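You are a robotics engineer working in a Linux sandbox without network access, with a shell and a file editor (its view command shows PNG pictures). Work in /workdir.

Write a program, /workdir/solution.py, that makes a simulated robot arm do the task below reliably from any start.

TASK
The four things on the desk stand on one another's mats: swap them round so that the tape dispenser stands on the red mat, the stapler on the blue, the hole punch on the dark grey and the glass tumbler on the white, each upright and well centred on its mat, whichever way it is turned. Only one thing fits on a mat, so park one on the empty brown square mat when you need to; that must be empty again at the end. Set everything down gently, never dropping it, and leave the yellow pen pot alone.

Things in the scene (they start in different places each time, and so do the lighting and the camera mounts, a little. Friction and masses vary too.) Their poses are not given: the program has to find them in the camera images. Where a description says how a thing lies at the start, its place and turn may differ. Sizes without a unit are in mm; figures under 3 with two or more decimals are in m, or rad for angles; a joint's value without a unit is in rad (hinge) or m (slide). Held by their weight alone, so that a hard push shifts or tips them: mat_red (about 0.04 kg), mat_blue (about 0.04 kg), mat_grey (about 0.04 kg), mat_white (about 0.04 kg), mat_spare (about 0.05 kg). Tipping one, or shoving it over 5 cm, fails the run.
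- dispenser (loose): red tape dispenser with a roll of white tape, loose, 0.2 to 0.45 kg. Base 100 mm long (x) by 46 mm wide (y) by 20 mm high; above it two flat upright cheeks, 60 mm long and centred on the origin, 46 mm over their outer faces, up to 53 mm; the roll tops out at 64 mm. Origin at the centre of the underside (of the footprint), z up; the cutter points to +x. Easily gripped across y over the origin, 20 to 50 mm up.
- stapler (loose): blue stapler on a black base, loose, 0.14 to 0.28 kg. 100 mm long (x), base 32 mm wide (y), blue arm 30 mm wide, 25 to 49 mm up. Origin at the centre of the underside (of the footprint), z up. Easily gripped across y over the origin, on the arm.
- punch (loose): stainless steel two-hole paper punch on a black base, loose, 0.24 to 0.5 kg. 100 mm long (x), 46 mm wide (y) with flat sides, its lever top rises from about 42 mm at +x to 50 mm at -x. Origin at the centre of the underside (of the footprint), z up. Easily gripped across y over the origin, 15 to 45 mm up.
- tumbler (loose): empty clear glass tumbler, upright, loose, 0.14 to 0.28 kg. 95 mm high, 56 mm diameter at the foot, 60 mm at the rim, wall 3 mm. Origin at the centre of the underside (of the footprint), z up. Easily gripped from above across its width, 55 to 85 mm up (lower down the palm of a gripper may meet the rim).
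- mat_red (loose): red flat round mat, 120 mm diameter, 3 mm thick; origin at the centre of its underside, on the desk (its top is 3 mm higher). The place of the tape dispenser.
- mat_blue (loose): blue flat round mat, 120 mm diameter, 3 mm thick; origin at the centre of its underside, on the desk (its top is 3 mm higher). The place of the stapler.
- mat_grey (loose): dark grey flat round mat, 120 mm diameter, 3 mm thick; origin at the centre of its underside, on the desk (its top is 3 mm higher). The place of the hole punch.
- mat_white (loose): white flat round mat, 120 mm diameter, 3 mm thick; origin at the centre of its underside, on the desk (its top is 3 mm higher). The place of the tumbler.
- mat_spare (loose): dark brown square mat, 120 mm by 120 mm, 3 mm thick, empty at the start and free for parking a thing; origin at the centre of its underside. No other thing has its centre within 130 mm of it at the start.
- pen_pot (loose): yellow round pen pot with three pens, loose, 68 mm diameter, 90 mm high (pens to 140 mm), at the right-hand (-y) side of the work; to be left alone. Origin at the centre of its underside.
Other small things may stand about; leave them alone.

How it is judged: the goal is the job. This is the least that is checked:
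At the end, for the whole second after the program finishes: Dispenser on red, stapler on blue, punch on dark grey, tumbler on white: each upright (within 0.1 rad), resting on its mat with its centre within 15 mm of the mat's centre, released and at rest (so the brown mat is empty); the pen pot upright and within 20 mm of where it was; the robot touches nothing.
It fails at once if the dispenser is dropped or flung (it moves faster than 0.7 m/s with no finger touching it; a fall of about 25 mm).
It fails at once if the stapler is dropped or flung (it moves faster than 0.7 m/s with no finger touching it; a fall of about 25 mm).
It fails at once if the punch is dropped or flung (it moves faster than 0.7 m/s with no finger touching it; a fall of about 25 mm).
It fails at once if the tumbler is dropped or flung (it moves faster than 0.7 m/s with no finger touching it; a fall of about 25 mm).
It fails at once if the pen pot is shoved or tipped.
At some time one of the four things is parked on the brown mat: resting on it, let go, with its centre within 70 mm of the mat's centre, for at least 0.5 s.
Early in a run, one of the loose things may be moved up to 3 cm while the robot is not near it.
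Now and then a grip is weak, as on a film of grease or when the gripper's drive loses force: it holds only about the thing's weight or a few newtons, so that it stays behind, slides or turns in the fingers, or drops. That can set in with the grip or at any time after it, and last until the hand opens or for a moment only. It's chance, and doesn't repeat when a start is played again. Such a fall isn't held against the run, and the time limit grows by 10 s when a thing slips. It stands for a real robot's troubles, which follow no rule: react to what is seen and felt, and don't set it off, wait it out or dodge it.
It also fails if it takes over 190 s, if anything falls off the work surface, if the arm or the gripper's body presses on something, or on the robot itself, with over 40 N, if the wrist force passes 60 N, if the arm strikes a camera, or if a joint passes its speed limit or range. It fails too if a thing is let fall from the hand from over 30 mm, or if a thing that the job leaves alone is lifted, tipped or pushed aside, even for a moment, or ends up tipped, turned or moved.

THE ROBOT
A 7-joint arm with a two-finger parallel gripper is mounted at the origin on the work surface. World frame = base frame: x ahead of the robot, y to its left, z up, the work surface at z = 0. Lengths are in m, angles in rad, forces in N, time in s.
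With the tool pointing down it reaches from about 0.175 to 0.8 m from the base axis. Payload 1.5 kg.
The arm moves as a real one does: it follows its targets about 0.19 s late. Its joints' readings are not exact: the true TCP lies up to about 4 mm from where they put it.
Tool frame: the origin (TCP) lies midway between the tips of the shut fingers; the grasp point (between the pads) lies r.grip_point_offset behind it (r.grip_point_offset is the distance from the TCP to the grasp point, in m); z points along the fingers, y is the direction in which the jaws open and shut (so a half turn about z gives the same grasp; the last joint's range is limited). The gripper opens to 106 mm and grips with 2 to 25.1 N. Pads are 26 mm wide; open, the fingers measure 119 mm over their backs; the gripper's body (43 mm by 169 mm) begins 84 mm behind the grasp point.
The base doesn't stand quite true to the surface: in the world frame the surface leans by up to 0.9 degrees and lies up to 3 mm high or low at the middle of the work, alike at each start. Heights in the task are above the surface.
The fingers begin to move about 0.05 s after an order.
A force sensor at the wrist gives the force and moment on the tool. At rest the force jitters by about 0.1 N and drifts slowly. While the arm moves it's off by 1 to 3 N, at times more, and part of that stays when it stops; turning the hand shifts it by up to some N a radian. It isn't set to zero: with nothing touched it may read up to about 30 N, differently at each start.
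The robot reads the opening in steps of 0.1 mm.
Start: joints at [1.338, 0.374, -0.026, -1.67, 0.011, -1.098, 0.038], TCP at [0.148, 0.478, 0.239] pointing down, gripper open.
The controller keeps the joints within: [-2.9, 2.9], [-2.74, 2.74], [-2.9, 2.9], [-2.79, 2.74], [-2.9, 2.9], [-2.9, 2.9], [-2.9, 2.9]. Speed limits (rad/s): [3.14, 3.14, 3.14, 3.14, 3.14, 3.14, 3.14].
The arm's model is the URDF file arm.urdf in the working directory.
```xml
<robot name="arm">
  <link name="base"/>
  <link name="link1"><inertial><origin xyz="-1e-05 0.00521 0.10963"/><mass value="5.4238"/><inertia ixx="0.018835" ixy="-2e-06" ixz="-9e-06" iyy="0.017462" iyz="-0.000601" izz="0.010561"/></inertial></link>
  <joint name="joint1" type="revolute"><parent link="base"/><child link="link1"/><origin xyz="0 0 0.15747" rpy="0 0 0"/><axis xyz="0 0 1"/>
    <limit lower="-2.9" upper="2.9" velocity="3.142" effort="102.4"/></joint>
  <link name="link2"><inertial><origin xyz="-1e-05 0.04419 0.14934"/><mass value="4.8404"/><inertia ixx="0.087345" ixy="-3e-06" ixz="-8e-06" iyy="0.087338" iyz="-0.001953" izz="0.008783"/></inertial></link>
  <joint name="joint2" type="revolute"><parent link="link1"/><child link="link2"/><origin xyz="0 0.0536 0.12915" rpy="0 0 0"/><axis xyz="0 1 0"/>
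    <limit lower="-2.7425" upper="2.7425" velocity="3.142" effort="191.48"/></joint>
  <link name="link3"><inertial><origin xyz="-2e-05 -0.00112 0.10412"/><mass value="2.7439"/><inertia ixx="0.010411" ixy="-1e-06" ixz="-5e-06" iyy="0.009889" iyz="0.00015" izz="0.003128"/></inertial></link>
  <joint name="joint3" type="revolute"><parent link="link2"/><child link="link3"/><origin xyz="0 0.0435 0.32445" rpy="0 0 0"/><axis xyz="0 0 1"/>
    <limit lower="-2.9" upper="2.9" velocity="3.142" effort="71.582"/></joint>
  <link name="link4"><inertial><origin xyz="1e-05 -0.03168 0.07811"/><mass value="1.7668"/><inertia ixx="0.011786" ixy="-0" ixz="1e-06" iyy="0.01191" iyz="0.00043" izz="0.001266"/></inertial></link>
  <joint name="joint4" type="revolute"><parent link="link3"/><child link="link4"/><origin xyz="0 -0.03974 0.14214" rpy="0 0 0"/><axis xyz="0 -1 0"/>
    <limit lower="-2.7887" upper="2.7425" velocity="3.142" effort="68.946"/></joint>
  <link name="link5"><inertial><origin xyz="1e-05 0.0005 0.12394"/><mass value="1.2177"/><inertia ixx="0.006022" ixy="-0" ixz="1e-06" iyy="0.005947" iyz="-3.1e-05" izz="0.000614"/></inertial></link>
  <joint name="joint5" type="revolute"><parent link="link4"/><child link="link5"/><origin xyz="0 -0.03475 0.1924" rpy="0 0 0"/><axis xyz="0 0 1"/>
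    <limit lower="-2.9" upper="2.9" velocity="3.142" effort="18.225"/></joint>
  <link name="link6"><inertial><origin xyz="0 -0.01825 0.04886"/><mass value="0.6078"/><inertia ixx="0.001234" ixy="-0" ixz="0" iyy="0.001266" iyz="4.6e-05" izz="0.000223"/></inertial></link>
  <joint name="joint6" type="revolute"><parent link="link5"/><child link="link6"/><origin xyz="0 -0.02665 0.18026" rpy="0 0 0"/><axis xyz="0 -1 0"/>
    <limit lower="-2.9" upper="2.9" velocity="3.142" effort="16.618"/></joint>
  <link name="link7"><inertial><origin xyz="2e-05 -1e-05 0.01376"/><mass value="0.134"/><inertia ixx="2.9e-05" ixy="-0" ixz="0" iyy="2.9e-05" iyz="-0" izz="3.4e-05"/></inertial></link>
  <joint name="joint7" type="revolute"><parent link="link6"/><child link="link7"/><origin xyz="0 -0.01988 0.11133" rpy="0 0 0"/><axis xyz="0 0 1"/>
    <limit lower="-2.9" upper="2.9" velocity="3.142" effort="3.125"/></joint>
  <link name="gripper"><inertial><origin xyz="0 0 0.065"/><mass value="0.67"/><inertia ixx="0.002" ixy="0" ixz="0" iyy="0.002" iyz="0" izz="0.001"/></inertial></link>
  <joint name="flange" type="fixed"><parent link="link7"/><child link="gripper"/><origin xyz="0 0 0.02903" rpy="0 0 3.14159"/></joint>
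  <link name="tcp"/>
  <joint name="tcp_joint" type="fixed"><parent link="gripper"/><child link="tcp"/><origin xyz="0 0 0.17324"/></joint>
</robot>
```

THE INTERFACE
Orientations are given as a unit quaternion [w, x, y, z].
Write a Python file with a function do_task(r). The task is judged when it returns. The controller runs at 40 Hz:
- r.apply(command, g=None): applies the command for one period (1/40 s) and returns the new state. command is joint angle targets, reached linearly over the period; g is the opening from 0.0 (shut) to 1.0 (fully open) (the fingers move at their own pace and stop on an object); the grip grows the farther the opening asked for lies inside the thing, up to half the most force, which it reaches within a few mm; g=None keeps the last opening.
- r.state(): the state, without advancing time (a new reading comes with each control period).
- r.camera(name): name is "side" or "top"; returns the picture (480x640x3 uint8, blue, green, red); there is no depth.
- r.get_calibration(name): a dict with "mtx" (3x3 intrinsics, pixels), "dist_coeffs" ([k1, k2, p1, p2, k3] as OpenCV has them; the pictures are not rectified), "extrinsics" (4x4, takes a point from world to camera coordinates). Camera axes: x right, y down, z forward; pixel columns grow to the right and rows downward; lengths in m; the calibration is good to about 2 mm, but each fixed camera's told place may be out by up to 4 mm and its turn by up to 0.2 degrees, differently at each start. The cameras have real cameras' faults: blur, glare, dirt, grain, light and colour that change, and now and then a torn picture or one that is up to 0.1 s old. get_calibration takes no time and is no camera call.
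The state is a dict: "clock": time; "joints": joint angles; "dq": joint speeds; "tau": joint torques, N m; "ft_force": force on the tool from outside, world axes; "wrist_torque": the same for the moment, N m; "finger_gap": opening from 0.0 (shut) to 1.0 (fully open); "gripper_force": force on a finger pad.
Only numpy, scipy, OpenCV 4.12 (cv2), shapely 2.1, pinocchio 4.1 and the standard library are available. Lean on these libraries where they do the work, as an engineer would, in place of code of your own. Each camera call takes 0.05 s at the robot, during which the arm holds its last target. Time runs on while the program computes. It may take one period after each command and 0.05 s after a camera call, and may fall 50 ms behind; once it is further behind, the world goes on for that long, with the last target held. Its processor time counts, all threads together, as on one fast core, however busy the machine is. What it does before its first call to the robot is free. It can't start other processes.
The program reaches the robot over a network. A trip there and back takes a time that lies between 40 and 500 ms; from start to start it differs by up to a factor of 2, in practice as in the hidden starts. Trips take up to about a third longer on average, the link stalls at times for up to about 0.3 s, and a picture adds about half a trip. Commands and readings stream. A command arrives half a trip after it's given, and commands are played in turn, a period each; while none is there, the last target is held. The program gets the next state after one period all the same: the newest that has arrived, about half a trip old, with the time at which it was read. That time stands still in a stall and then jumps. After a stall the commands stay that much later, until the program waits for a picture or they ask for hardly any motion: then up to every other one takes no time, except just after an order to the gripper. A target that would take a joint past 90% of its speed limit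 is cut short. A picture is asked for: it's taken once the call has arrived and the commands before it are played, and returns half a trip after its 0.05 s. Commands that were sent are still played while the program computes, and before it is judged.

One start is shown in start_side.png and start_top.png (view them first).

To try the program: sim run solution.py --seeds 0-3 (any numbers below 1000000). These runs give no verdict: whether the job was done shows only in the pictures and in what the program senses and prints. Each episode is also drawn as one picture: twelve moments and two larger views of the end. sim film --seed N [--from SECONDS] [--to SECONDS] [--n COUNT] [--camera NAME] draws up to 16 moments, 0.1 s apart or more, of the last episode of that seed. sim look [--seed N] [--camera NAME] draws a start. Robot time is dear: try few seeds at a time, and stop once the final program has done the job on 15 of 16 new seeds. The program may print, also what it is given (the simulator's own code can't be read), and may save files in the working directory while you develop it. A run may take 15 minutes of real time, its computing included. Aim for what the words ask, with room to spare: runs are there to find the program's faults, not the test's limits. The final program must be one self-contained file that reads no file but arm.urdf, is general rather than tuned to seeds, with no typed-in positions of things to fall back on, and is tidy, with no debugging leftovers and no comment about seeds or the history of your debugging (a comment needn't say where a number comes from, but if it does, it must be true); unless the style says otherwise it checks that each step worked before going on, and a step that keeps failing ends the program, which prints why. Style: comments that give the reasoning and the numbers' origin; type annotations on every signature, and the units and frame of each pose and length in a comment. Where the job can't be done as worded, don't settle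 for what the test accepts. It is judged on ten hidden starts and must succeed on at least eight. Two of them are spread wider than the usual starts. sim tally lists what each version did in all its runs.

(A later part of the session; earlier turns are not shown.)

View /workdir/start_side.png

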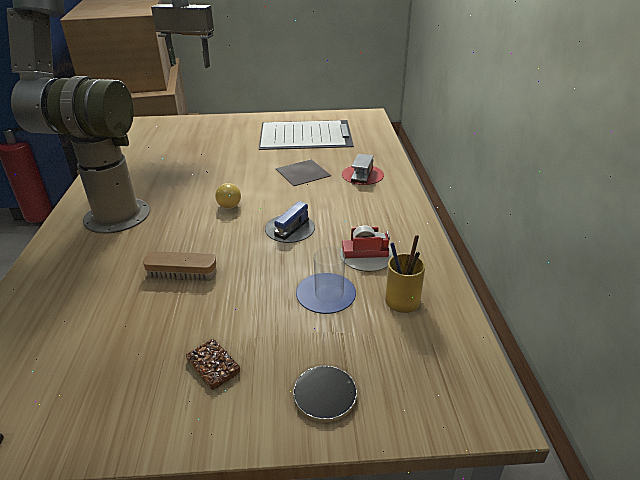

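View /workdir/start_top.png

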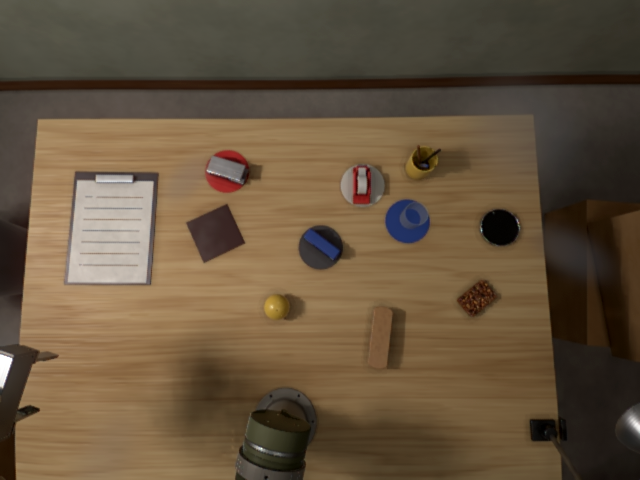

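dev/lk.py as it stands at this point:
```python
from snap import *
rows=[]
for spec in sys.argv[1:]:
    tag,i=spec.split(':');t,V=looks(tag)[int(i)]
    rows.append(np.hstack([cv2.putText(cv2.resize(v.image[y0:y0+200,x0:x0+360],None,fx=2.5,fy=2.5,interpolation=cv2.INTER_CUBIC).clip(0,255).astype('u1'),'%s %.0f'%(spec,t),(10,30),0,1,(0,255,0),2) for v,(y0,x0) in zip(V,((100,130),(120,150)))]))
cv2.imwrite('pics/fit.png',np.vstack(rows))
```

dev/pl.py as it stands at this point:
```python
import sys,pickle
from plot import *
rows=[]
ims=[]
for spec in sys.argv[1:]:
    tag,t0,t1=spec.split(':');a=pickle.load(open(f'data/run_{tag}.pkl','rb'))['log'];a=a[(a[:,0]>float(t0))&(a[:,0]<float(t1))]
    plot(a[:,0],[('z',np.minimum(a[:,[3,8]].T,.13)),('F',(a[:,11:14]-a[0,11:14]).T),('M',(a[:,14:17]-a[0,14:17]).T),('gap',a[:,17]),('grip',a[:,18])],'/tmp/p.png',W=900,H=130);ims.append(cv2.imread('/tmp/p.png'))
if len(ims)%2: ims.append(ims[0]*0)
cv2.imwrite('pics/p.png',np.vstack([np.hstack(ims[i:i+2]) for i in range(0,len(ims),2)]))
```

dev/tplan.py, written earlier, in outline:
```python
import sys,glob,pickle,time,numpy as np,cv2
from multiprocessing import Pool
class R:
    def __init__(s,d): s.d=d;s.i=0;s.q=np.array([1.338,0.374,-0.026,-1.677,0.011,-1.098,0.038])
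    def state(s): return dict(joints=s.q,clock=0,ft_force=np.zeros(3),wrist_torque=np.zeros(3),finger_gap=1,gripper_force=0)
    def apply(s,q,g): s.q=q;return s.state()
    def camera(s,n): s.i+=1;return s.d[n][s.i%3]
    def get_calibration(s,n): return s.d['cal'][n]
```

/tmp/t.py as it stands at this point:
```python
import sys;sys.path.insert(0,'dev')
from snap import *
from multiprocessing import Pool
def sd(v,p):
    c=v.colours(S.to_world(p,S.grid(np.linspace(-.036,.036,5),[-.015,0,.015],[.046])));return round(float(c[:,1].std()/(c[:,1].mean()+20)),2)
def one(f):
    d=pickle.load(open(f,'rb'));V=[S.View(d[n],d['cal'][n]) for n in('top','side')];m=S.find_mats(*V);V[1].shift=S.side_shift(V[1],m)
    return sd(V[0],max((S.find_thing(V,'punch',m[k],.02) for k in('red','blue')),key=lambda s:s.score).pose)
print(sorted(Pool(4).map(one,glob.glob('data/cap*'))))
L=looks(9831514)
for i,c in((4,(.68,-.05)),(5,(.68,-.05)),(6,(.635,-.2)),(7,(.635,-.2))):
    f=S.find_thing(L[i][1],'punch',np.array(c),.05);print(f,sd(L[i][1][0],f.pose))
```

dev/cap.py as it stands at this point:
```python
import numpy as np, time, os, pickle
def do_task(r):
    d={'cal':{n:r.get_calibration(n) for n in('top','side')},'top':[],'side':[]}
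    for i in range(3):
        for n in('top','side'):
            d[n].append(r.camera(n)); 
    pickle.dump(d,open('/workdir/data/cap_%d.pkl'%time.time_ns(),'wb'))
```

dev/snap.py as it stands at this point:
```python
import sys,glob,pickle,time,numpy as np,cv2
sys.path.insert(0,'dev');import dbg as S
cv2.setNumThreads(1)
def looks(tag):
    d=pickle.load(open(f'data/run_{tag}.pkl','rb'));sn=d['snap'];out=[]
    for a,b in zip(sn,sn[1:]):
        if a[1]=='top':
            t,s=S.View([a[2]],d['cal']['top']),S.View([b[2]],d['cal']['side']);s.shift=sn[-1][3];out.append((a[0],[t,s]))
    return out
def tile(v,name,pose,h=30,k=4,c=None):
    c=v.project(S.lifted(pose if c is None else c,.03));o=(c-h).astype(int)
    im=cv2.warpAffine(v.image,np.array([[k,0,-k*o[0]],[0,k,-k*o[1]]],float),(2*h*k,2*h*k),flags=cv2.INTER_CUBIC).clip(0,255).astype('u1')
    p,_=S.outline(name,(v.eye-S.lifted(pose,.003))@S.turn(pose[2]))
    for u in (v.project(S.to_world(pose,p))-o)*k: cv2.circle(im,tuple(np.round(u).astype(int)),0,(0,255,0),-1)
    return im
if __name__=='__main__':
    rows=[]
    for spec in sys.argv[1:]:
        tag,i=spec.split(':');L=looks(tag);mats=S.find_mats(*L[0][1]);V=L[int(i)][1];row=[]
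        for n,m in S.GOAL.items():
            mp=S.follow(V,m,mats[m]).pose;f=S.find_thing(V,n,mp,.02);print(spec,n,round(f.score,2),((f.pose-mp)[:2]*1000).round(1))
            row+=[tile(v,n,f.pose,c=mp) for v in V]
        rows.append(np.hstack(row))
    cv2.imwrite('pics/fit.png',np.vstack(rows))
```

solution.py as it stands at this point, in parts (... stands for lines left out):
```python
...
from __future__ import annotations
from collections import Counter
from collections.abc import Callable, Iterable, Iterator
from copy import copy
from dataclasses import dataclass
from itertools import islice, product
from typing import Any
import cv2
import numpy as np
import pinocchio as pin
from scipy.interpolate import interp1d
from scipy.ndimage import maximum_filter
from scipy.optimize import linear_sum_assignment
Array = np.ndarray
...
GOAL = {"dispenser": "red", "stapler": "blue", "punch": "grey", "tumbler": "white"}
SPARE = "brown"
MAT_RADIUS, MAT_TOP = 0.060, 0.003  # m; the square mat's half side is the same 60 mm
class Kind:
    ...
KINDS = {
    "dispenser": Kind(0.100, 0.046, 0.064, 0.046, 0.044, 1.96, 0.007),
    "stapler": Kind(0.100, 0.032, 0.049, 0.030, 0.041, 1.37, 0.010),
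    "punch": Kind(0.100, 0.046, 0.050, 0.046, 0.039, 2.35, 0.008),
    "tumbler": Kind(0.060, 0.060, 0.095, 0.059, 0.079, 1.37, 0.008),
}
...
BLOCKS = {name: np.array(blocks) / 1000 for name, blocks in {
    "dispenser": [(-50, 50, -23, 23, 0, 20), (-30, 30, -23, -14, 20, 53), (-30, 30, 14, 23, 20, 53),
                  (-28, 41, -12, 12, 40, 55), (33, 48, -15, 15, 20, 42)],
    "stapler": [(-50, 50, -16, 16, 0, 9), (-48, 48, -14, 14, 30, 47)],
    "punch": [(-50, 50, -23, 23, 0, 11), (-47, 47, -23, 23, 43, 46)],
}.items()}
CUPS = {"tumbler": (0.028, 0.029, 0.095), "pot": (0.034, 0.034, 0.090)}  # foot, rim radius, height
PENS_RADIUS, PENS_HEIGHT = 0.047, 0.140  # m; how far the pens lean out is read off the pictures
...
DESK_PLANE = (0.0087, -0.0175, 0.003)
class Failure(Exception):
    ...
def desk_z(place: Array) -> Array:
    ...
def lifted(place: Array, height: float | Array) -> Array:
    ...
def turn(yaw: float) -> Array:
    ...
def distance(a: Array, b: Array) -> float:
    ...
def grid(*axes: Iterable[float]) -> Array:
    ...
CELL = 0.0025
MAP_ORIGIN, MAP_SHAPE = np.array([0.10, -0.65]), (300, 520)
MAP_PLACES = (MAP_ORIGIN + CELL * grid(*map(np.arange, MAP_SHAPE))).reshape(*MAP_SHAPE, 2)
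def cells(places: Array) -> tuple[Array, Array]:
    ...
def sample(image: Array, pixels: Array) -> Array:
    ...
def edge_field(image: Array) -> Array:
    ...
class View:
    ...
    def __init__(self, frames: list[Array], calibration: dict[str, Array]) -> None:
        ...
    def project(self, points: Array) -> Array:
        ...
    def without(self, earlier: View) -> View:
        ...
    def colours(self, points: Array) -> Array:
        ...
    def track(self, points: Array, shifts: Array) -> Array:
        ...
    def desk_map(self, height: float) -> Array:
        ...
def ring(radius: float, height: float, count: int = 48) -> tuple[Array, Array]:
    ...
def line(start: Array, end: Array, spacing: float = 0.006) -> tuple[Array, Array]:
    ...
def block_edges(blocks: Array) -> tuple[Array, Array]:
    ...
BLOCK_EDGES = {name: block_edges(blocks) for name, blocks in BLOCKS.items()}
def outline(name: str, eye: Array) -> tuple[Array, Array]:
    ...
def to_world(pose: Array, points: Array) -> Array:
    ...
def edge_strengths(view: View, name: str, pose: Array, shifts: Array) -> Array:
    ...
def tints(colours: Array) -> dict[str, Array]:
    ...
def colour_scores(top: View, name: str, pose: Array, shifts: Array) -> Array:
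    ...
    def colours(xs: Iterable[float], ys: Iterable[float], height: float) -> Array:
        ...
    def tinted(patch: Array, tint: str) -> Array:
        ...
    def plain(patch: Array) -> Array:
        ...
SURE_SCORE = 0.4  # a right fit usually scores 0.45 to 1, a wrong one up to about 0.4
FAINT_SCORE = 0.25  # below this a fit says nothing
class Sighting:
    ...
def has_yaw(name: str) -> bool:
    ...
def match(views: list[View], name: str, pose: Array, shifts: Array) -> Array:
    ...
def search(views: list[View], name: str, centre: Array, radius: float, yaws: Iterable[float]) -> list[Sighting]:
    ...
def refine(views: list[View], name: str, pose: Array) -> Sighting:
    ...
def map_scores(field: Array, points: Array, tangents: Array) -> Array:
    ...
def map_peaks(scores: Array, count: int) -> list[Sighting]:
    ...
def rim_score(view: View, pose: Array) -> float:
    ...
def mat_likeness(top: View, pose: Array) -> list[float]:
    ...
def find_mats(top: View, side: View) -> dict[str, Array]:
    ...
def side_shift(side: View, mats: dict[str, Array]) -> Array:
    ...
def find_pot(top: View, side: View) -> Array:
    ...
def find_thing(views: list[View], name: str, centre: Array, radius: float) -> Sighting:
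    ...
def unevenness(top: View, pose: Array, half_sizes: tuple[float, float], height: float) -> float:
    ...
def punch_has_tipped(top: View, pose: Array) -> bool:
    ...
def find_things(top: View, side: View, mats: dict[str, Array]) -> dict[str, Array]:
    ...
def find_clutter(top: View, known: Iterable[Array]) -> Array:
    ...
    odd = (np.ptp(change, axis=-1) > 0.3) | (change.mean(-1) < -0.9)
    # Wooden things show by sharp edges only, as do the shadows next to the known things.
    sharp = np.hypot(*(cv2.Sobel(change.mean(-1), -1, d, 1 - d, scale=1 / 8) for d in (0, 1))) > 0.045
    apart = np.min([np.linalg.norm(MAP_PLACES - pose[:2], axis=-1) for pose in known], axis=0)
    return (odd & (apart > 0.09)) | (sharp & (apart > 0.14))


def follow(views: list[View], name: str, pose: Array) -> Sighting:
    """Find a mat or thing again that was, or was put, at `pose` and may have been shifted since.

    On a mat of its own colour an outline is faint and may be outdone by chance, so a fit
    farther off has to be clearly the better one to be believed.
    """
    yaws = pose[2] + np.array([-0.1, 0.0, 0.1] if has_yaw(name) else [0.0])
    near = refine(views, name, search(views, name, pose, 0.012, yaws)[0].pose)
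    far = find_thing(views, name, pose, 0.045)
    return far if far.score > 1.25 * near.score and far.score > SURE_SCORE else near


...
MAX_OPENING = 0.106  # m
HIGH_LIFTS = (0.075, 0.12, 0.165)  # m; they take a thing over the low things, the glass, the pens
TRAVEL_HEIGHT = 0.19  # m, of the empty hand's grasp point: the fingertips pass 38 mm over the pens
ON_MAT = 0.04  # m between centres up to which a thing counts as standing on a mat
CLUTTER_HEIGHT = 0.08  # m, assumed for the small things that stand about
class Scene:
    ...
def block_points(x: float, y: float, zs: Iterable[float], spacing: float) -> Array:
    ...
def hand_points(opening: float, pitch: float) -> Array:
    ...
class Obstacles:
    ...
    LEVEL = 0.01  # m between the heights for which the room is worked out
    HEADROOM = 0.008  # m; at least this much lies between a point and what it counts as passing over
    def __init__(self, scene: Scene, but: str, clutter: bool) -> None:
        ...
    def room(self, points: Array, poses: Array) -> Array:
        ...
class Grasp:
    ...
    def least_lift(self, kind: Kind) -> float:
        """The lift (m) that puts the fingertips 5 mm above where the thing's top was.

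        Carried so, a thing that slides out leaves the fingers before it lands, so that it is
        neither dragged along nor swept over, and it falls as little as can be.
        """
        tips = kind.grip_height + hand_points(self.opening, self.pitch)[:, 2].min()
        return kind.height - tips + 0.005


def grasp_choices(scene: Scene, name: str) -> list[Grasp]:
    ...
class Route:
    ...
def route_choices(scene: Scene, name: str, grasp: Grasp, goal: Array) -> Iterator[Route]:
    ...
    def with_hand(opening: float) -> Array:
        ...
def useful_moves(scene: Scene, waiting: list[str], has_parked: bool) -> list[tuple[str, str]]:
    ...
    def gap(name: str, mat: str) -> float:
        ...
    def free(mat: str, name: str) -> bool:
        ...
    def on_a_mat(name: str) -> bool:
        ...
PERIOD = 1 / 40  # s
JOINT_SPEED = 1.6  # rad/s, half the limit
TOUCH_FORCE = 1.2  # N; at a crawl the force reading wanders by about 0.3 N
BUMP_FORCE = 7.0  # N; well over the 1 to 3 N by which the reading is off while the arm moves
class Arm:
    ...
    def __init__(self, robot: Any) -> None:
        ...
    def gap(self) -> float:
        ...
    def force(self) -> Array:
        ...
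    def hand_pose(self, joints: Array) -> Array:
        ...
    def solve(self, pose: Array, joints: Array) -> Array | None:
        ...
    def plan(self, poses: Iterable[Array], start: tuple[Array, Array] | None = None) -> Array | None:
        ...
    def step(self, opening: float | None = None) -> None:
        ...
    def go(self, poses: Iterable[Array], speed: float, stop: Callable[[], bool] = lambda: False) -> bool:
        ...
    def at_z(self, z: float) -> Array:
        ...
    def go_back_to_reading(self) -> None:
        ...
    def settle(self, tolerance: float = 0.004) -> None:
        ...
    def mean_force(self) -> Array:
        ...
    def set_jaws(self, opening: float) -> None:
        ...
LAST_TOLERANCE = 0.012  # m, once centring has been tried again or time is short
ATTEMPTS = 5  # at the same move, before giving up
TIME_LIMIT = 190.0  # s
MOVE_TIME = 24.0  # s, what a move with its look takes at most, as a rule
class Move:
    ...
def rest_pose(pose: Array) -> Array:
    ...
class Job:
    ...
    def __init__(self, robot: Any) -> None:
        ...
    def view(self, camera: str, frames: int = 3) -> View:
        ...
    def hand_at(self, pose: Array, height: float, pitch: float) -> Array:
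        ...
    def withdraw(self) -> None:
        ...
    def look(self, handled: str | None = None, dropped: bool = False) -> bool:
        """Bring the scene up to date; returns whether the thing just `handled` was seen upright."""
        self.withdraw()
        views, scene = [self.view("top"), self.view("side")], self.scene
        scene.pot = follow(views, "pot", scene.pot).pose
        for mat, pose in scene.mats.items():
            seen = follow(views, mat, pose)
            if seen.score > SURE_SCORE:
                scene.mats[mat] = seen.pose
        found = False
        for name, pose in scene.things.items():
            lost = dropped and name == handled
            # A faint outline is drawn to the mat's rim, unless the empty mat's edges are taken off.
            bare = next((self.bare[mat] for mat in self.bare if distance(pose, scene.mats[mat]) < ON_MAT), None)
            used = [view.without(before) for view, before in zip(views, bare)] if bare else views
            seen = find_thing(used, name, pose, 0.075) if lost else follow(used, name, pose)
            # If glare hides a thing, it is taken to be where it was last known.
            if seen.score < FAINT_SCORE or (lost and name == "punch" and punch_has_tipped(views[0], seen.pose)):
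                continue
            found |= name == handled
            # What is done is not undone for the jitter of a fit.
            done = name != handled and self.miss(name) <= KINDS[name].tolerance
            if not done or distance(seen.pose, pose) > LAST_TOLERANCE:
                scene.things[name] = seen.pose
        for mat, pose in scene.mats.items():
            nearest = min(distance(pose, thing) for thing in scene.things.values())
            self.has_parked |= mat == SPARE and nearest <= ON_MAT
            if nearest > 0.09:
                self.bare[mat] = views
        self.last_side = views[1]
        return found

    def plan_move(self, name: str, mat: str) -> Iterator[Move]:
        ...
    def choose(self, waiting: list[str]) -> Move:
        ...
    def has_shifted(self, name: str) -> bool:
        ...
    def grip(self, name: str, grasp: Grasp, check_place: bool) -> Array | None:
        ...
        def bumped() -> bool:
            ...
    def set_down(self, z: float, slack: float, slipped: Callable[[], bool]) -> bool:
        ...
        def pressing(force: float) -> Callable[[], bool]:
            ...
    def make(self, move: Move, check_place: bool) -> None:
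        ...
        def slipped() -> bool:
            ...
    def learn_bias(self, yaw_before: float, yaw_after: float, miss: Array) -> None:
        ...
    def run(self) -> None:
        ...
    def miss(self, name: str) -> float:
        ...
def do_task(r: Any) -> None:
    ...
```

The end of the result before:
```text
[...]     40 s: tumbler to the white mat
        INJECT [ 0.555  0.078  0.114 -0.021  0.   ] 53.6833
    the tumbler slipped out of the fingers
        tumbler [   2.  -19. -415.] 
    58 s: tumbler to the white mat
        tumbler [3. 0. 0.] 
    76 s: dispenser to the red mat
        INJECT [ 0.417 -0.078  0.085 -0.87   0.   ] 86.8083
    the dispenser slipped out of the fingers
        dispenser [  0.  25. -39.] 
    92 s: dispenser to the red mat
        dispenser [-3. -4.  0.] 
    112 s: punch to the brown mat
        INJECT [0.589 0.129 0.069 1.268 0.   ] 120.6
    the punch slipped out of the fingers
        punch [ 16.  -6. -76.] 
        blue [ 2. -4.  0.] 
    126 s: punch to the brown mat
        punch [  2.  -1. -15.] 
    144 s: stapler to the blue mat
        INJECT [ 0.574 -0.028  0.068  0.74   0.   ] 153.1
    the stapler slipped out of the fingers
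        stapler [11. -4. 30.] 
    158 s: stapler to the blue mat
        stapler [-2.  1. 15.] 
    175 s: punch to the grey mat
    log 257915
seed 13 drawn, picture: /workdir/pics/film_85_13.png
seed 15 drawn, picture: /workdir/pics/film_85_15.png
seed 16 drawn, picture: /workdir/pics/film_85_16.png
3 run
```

```bash
cd /workdir; python3 dev/lk.py 150713:2 150713:-1 218963:7 218963:-1; python3 dev/pl.py 150713:13:18 218963:88:93
```

View /workdir/pics/fit.png

View /workdir/pics/p.png

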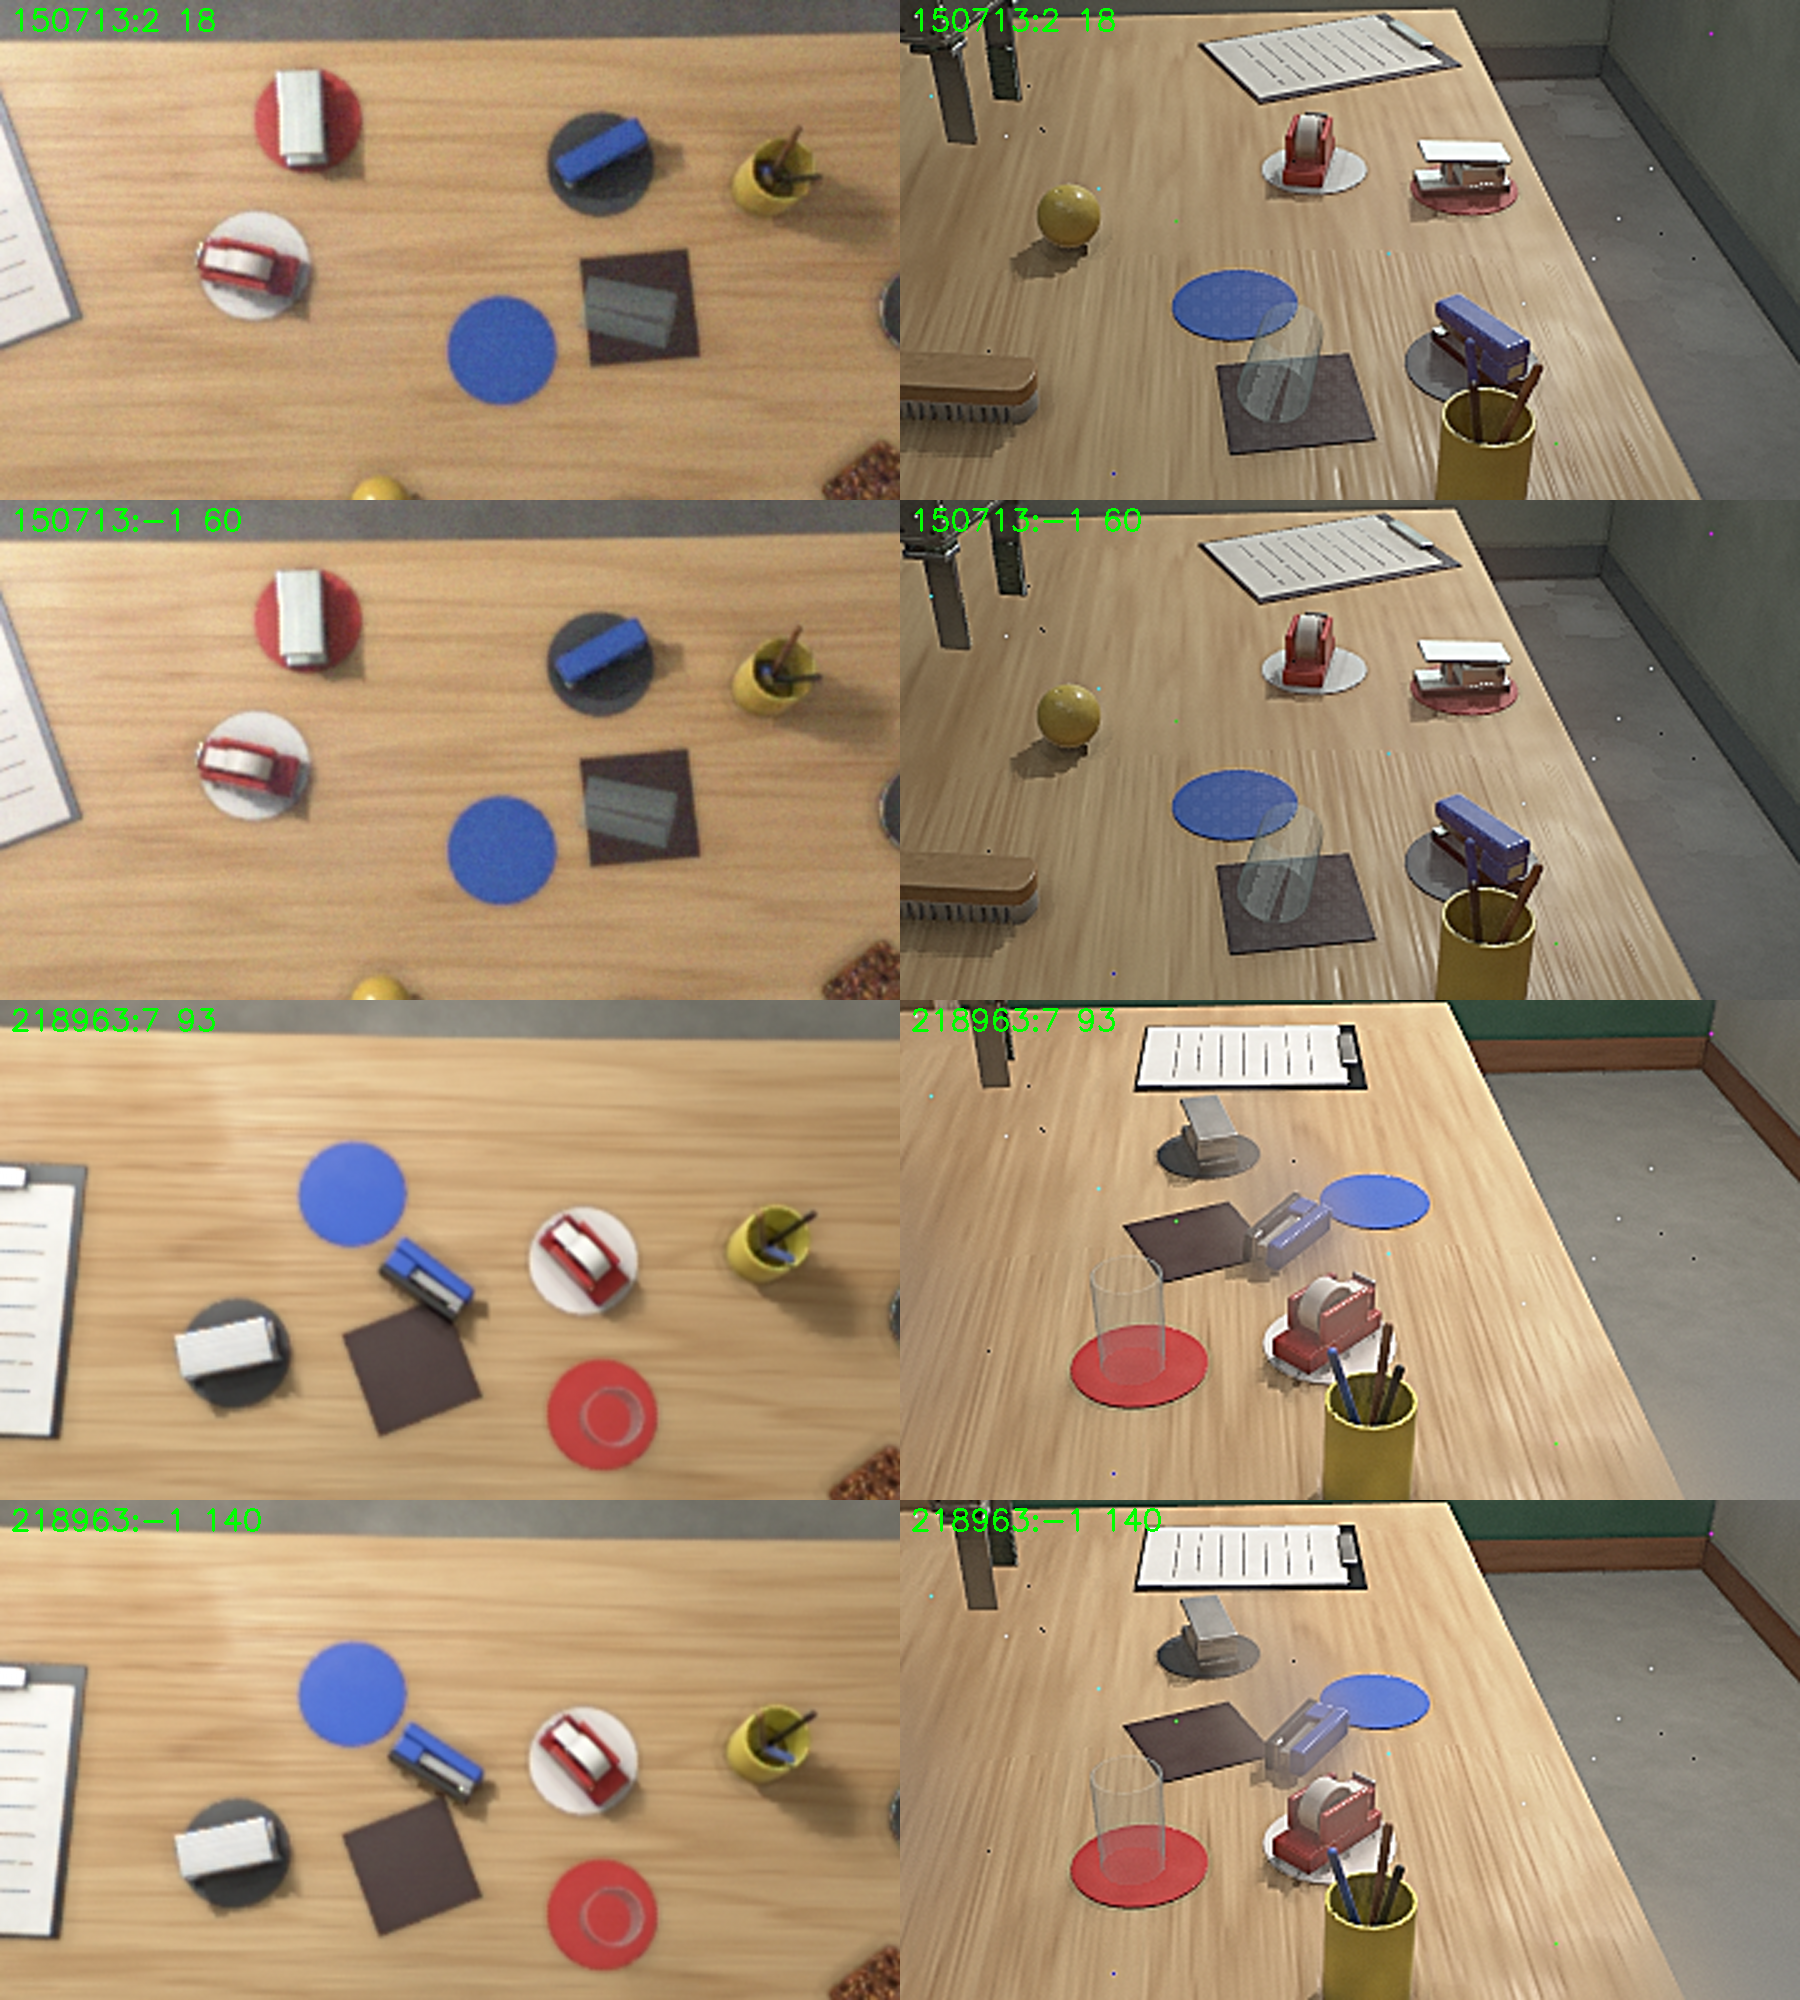

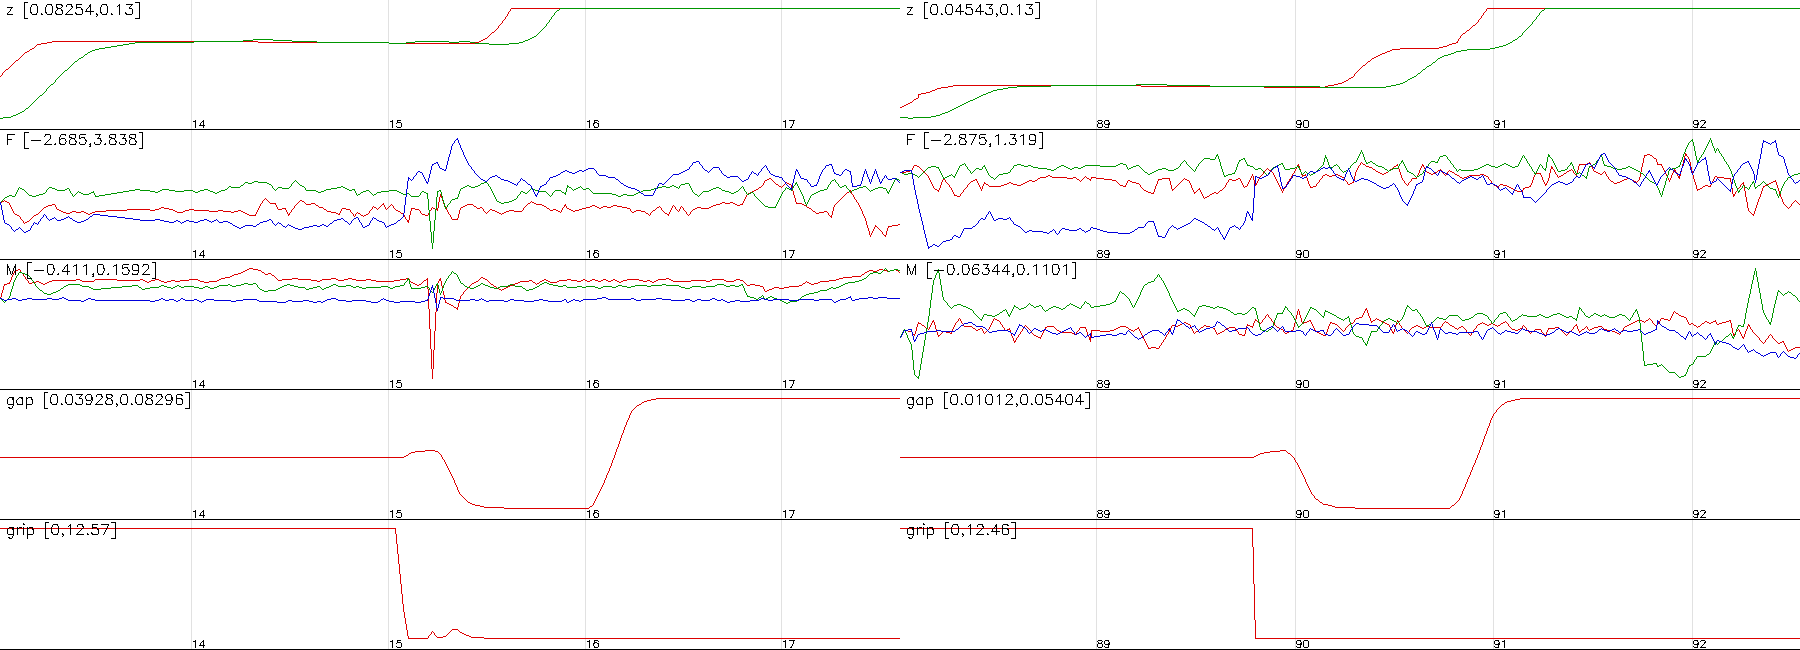

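```bash
cd /workdir; sed -i 's/fingertips 5 mm above where/fingertips 8 mm above where/; s/return kind.height - tips + 0.005/return kind.height - tips + 0.008/' solution.py; sh dev/mk.sh
cat > /tmp/t.py <<'E'
import sys;sys.path.insert(0,'dev')
from tplan import *
import copy
def one(k):
    J=S.Job(R(pickle.load(open(fs[k],'rb'))));V=[J.view('top'),J.view('side')];rng=np.random.default_rng(k);o=[]
    for n,p in [*J.scene.things.items(),*J.scene.mats.items(),('pot',J.scene.pot)]:
        a=rng.uniform(0,6.3);d=rng.uniform(.012,.03);q=p+[d*np.cos(a),d*np.sin(a),0]
        e=S.distance(S.follow(V,n,q).pose,p);h=None
        if n in S.GOAL:
            b=copy.copy(V[1]);b.shift=b.shift+b.project(S.lifted(p,.03))-b.project(S.lifted(q,.03));J.last_side=b;J.scene.things[n]=q;h=J.has_shifted(n)
        o.append((k,n,round(d*1000),round(e*1000),h))
    S.SNAP.clear();return o
O=sum(Pool(4).map(one,range(64)),[])
print(len(O),[o[:4] for o in O if o[3]>5]);H=[o for o in O if o[4] is not None];print(np.mean([o[4] for o in H]),np.mean([o[4] for o in H if o[2]>22]),[o[:3] for o in H if not o[4] and o[2]>20])
E
OMP_NUM_THREADS=1 python3 /tmp/t.py
mkdir -p looks; time (for s in $(seq 100 249); do f=$(sim look --seed $s --camera top | awk '{print $2}'); mv $f looks/$s.png; done)
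python3 -c "
import cv2,glob,numpy as np
r=sorted((-(cv2.imread(f)[120:290,170:450].min(-1)>240).mean(),f) for f in glob.glob('looks/*'));print([(round(-a,2),f[6:9]) for a,f in r[:12]])
d=sorted((cv2.imread(f)[120:290,170:450].mean(),f) for f in glob.glob('looks/*'));print(d[:3])
t=[cv2.putText(cv2.imread(f)[80:360,100:540].copy(),f[6:9],(5,25),0,.8,(0,200,0),2) for _,f in r[:9]+d[:3]];cv2.imwrite('pics/fit.png',np.vstack([np.hstack(t[i:i+3]) for i in(0,3,6,9)]))"
```

View /workdir/pics/fit.png

```text
640 [(17, 'punch', 19, 7), (36, 'stapler', 19, 6), (39, 'dispenser', 22, 22), (41, 'stapler', 27, 8), (41, 'tumbler', 23, 7), (43, 'tumbler', 17, 30), (48, 'punch', 28, 13), (49, 'stapler', 23, 7)]
0.9453125 0.9626168224299065 [(14, 'tumbler', 25), (33, 'tumbler', 22), (34, 'stapler', 24), (42, 'tumbler', 26), (45, 'tumbler', 23), (52, 'dispenser', 22)]
[(np.float64(0.15), '239'), (np.float64(0.03), '116'), (np.float64(0.03), '247'), (np.float64(0.02), '126'), (np.float64(0.02), '243'), (np.float64(0.02), '248'), (np.float64(0.02), '168'), (np.float64(0.01), '214'), (np.float64(0.01), '224'), (np.float64(0.01), '124'), (np.float64(0.01), '233'), (np.float64(0.01), '118')]
[(np.float64(93.95089635854342), 'looks/111.png'), (np.float64(95.04192577030813), 'looks/190.png'), (np.float64(96.71860644257703), 'looks/178.png')]

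real	5m37.020s
user	0m4.981s
sys	0m1.694s
```

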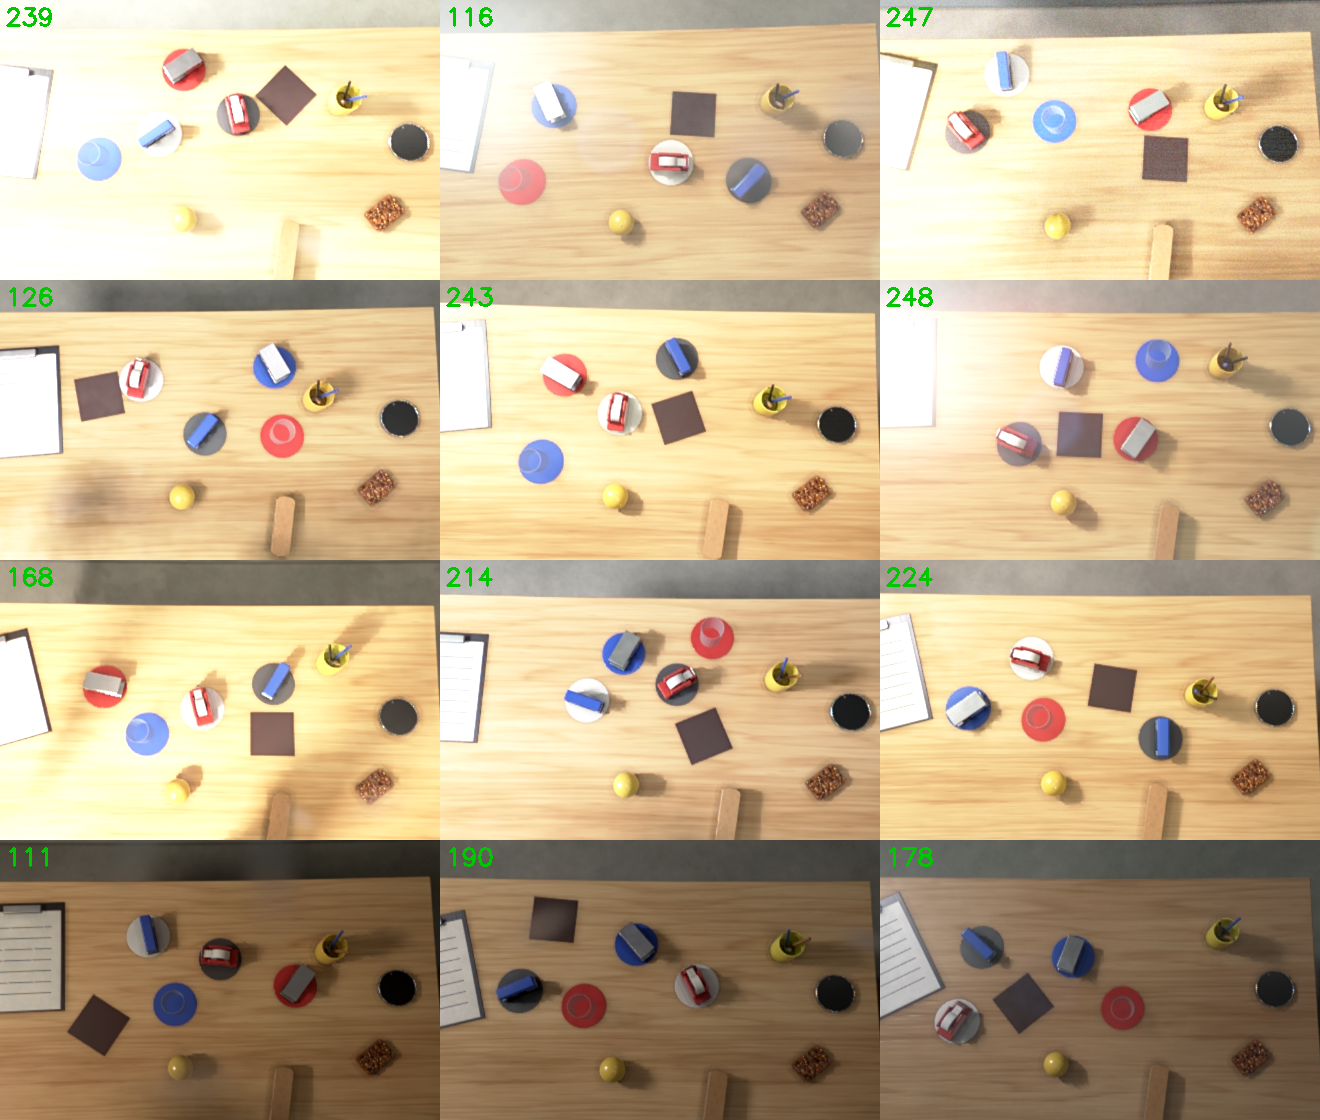

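```bash
cd /workdir; python3 - <<'E'
s=open('solution.py').read()
def rep(a,b):
    global s
    assert s.count(a)==1,(s.count(a),a);s=s.replace(a,b)
rep("def follow(views: list[View], name: str, pose: Array)","def follow(views: list[View], name: str, pose: Array, wary: bool = False)")
rep('''    On a mat of its own colour an outline is faint and may be outdone by chance, so a fit
    farther off has to be clearly the better one to be believed.''','''    On a mat of its own colour an outline is faint and may be outdone by chance; there, be
    `wary`, so that a fit farther off has to be clearly the better one to be believed.''')
rep("    return far if far.score > 1.25 * near.score and far.score > SURE_SCORE else near","    bar = max(1.25 * near.score, SURE_SCORE) if wary else 1.03 * near.score\n    return far if far.score > bar else near")
rep("            seen = find_thing(used, name, pose, 0.075) if lost else follow(used, name, pose)","            at_home = self.miss(name) < ON_MAT\n            seen = find_thing(used, name, pose, 0.075) if lost else follow(used, name, pose, wary=at_home)")
rep("seen = follow(views, mat, pose)","seen = follow(views, mat, pose, wary=True)")
rep('follow(views, "pot", scene.pot)','follow(views, "pot", scene.pot, wary=True)')
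rep('''    On a mat of its own colour an outline is faint and may be outdone by chance; there, be
    `wary`, so that a fit farther off has to be clearly the better one to be believed.''','''    If `wary`, a fit farther off has to be clearly the better one to be believed. That is for
    what is unlikely to have moved, or has an outline so faint that chance may outdo it.''')
open('solution.py','w').write(s)
E
sh dev/mk.sh; OMP_NUM_THREADS=1 python3 /tmp/t.py; sim run dev/cap.py --seeds 239,116,247,248,168,111,178,126 | grep -c ran
cat > dev/tall.py <<'E'
from tplan import *
from snap import tile
def one(k):
    try:J=S.Job(R(pickle.load(open(fs[k],'rb'))))
    except S.Failure as e: return k,str(e),None
    sc=J.scene;v=J.view('top');o=[]
    for n,p in sc.things.items():
        m=min(sc.mats,key=lambda m:S.distance(sc.mats[m],p));o.append((m,round(1000*S.distance(sc.mats[m],p))))
    ok=all(m in (('grey','white') if i<2 else ('red','blue')) and d<17 for i,(m,d) in enumerate(o))
    im=cv2.resize(v.image[100:310,130:480],None,fx=1.4,fy=1.4).clip(0,255).astype('u1')
    for name,pose in (sc.mats|sc.things|{'pot':sc.pot}).items():
        for u in (v.project(S.to_world(pose,S.outline(name,(v.eye-S.lifted(pose,0))@S.turn(pose[2]))[0]))-[129.5,99.5])*1.4: cv2.circle(im,tuple(u.astype(int)),0,(0,160,0))
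    S.SNAP.clear();return k,(None if ok and k<64 else o),im
if __name__=='__main__':
    O=Pool(4).map(one,range(len(fs)));[print(o[:2]) for o in O if o[1]]
    t=[o[2] if o[2] is not None else O[0][2]*0 for o in O[64:72]];cv2.imwrite('pics/fit.png',np.vstack([np.hstack(t[:4]),np.hstack(t[4:])]))
E
OMP_NUM_THREADS=1 python3 dev/tall.py
```

View /workdir/pics/fit.png

```text
640 [(13, 'tumbler', 12, 8), (17, 'punch', 19, 7), (41, 'tumbler', 23, 7)]
0.9453125 0.9626168224299065 [(14, 'tumbler', 25), (33, 'tumbler', 22), (34, 'stapler', 24), (42, 'tumbler', 26), (45, 'tumbler', 23), (52, 'dispenser', 22)]
8
(64, [('grey', 3), ('white', 2), ('red', 7), ('blue', 7)])
(65, [('grey', 4), ('white', 3), ('red', 5), ('blue', 10)])
(66, [('grey', 7), ('white', 10), ('red', 4), ('blue', 5)])
(67, [('white', 4), ('grey', 5), ('blue', 7), ('red', 6)])
(68, [('white', 4), ('grey', 6), ('red', 3), ('blue', 10)])
(69, [('grey', 6), ('white', 7), ('red', 7), ('blue', 5)])
(70, [('white', 3), ('grey', 4), ('blue', 5), ('red', 5)])
(71, [('white', 4), ('grey', 7), ('blue', 7), ('red', 9)])
```

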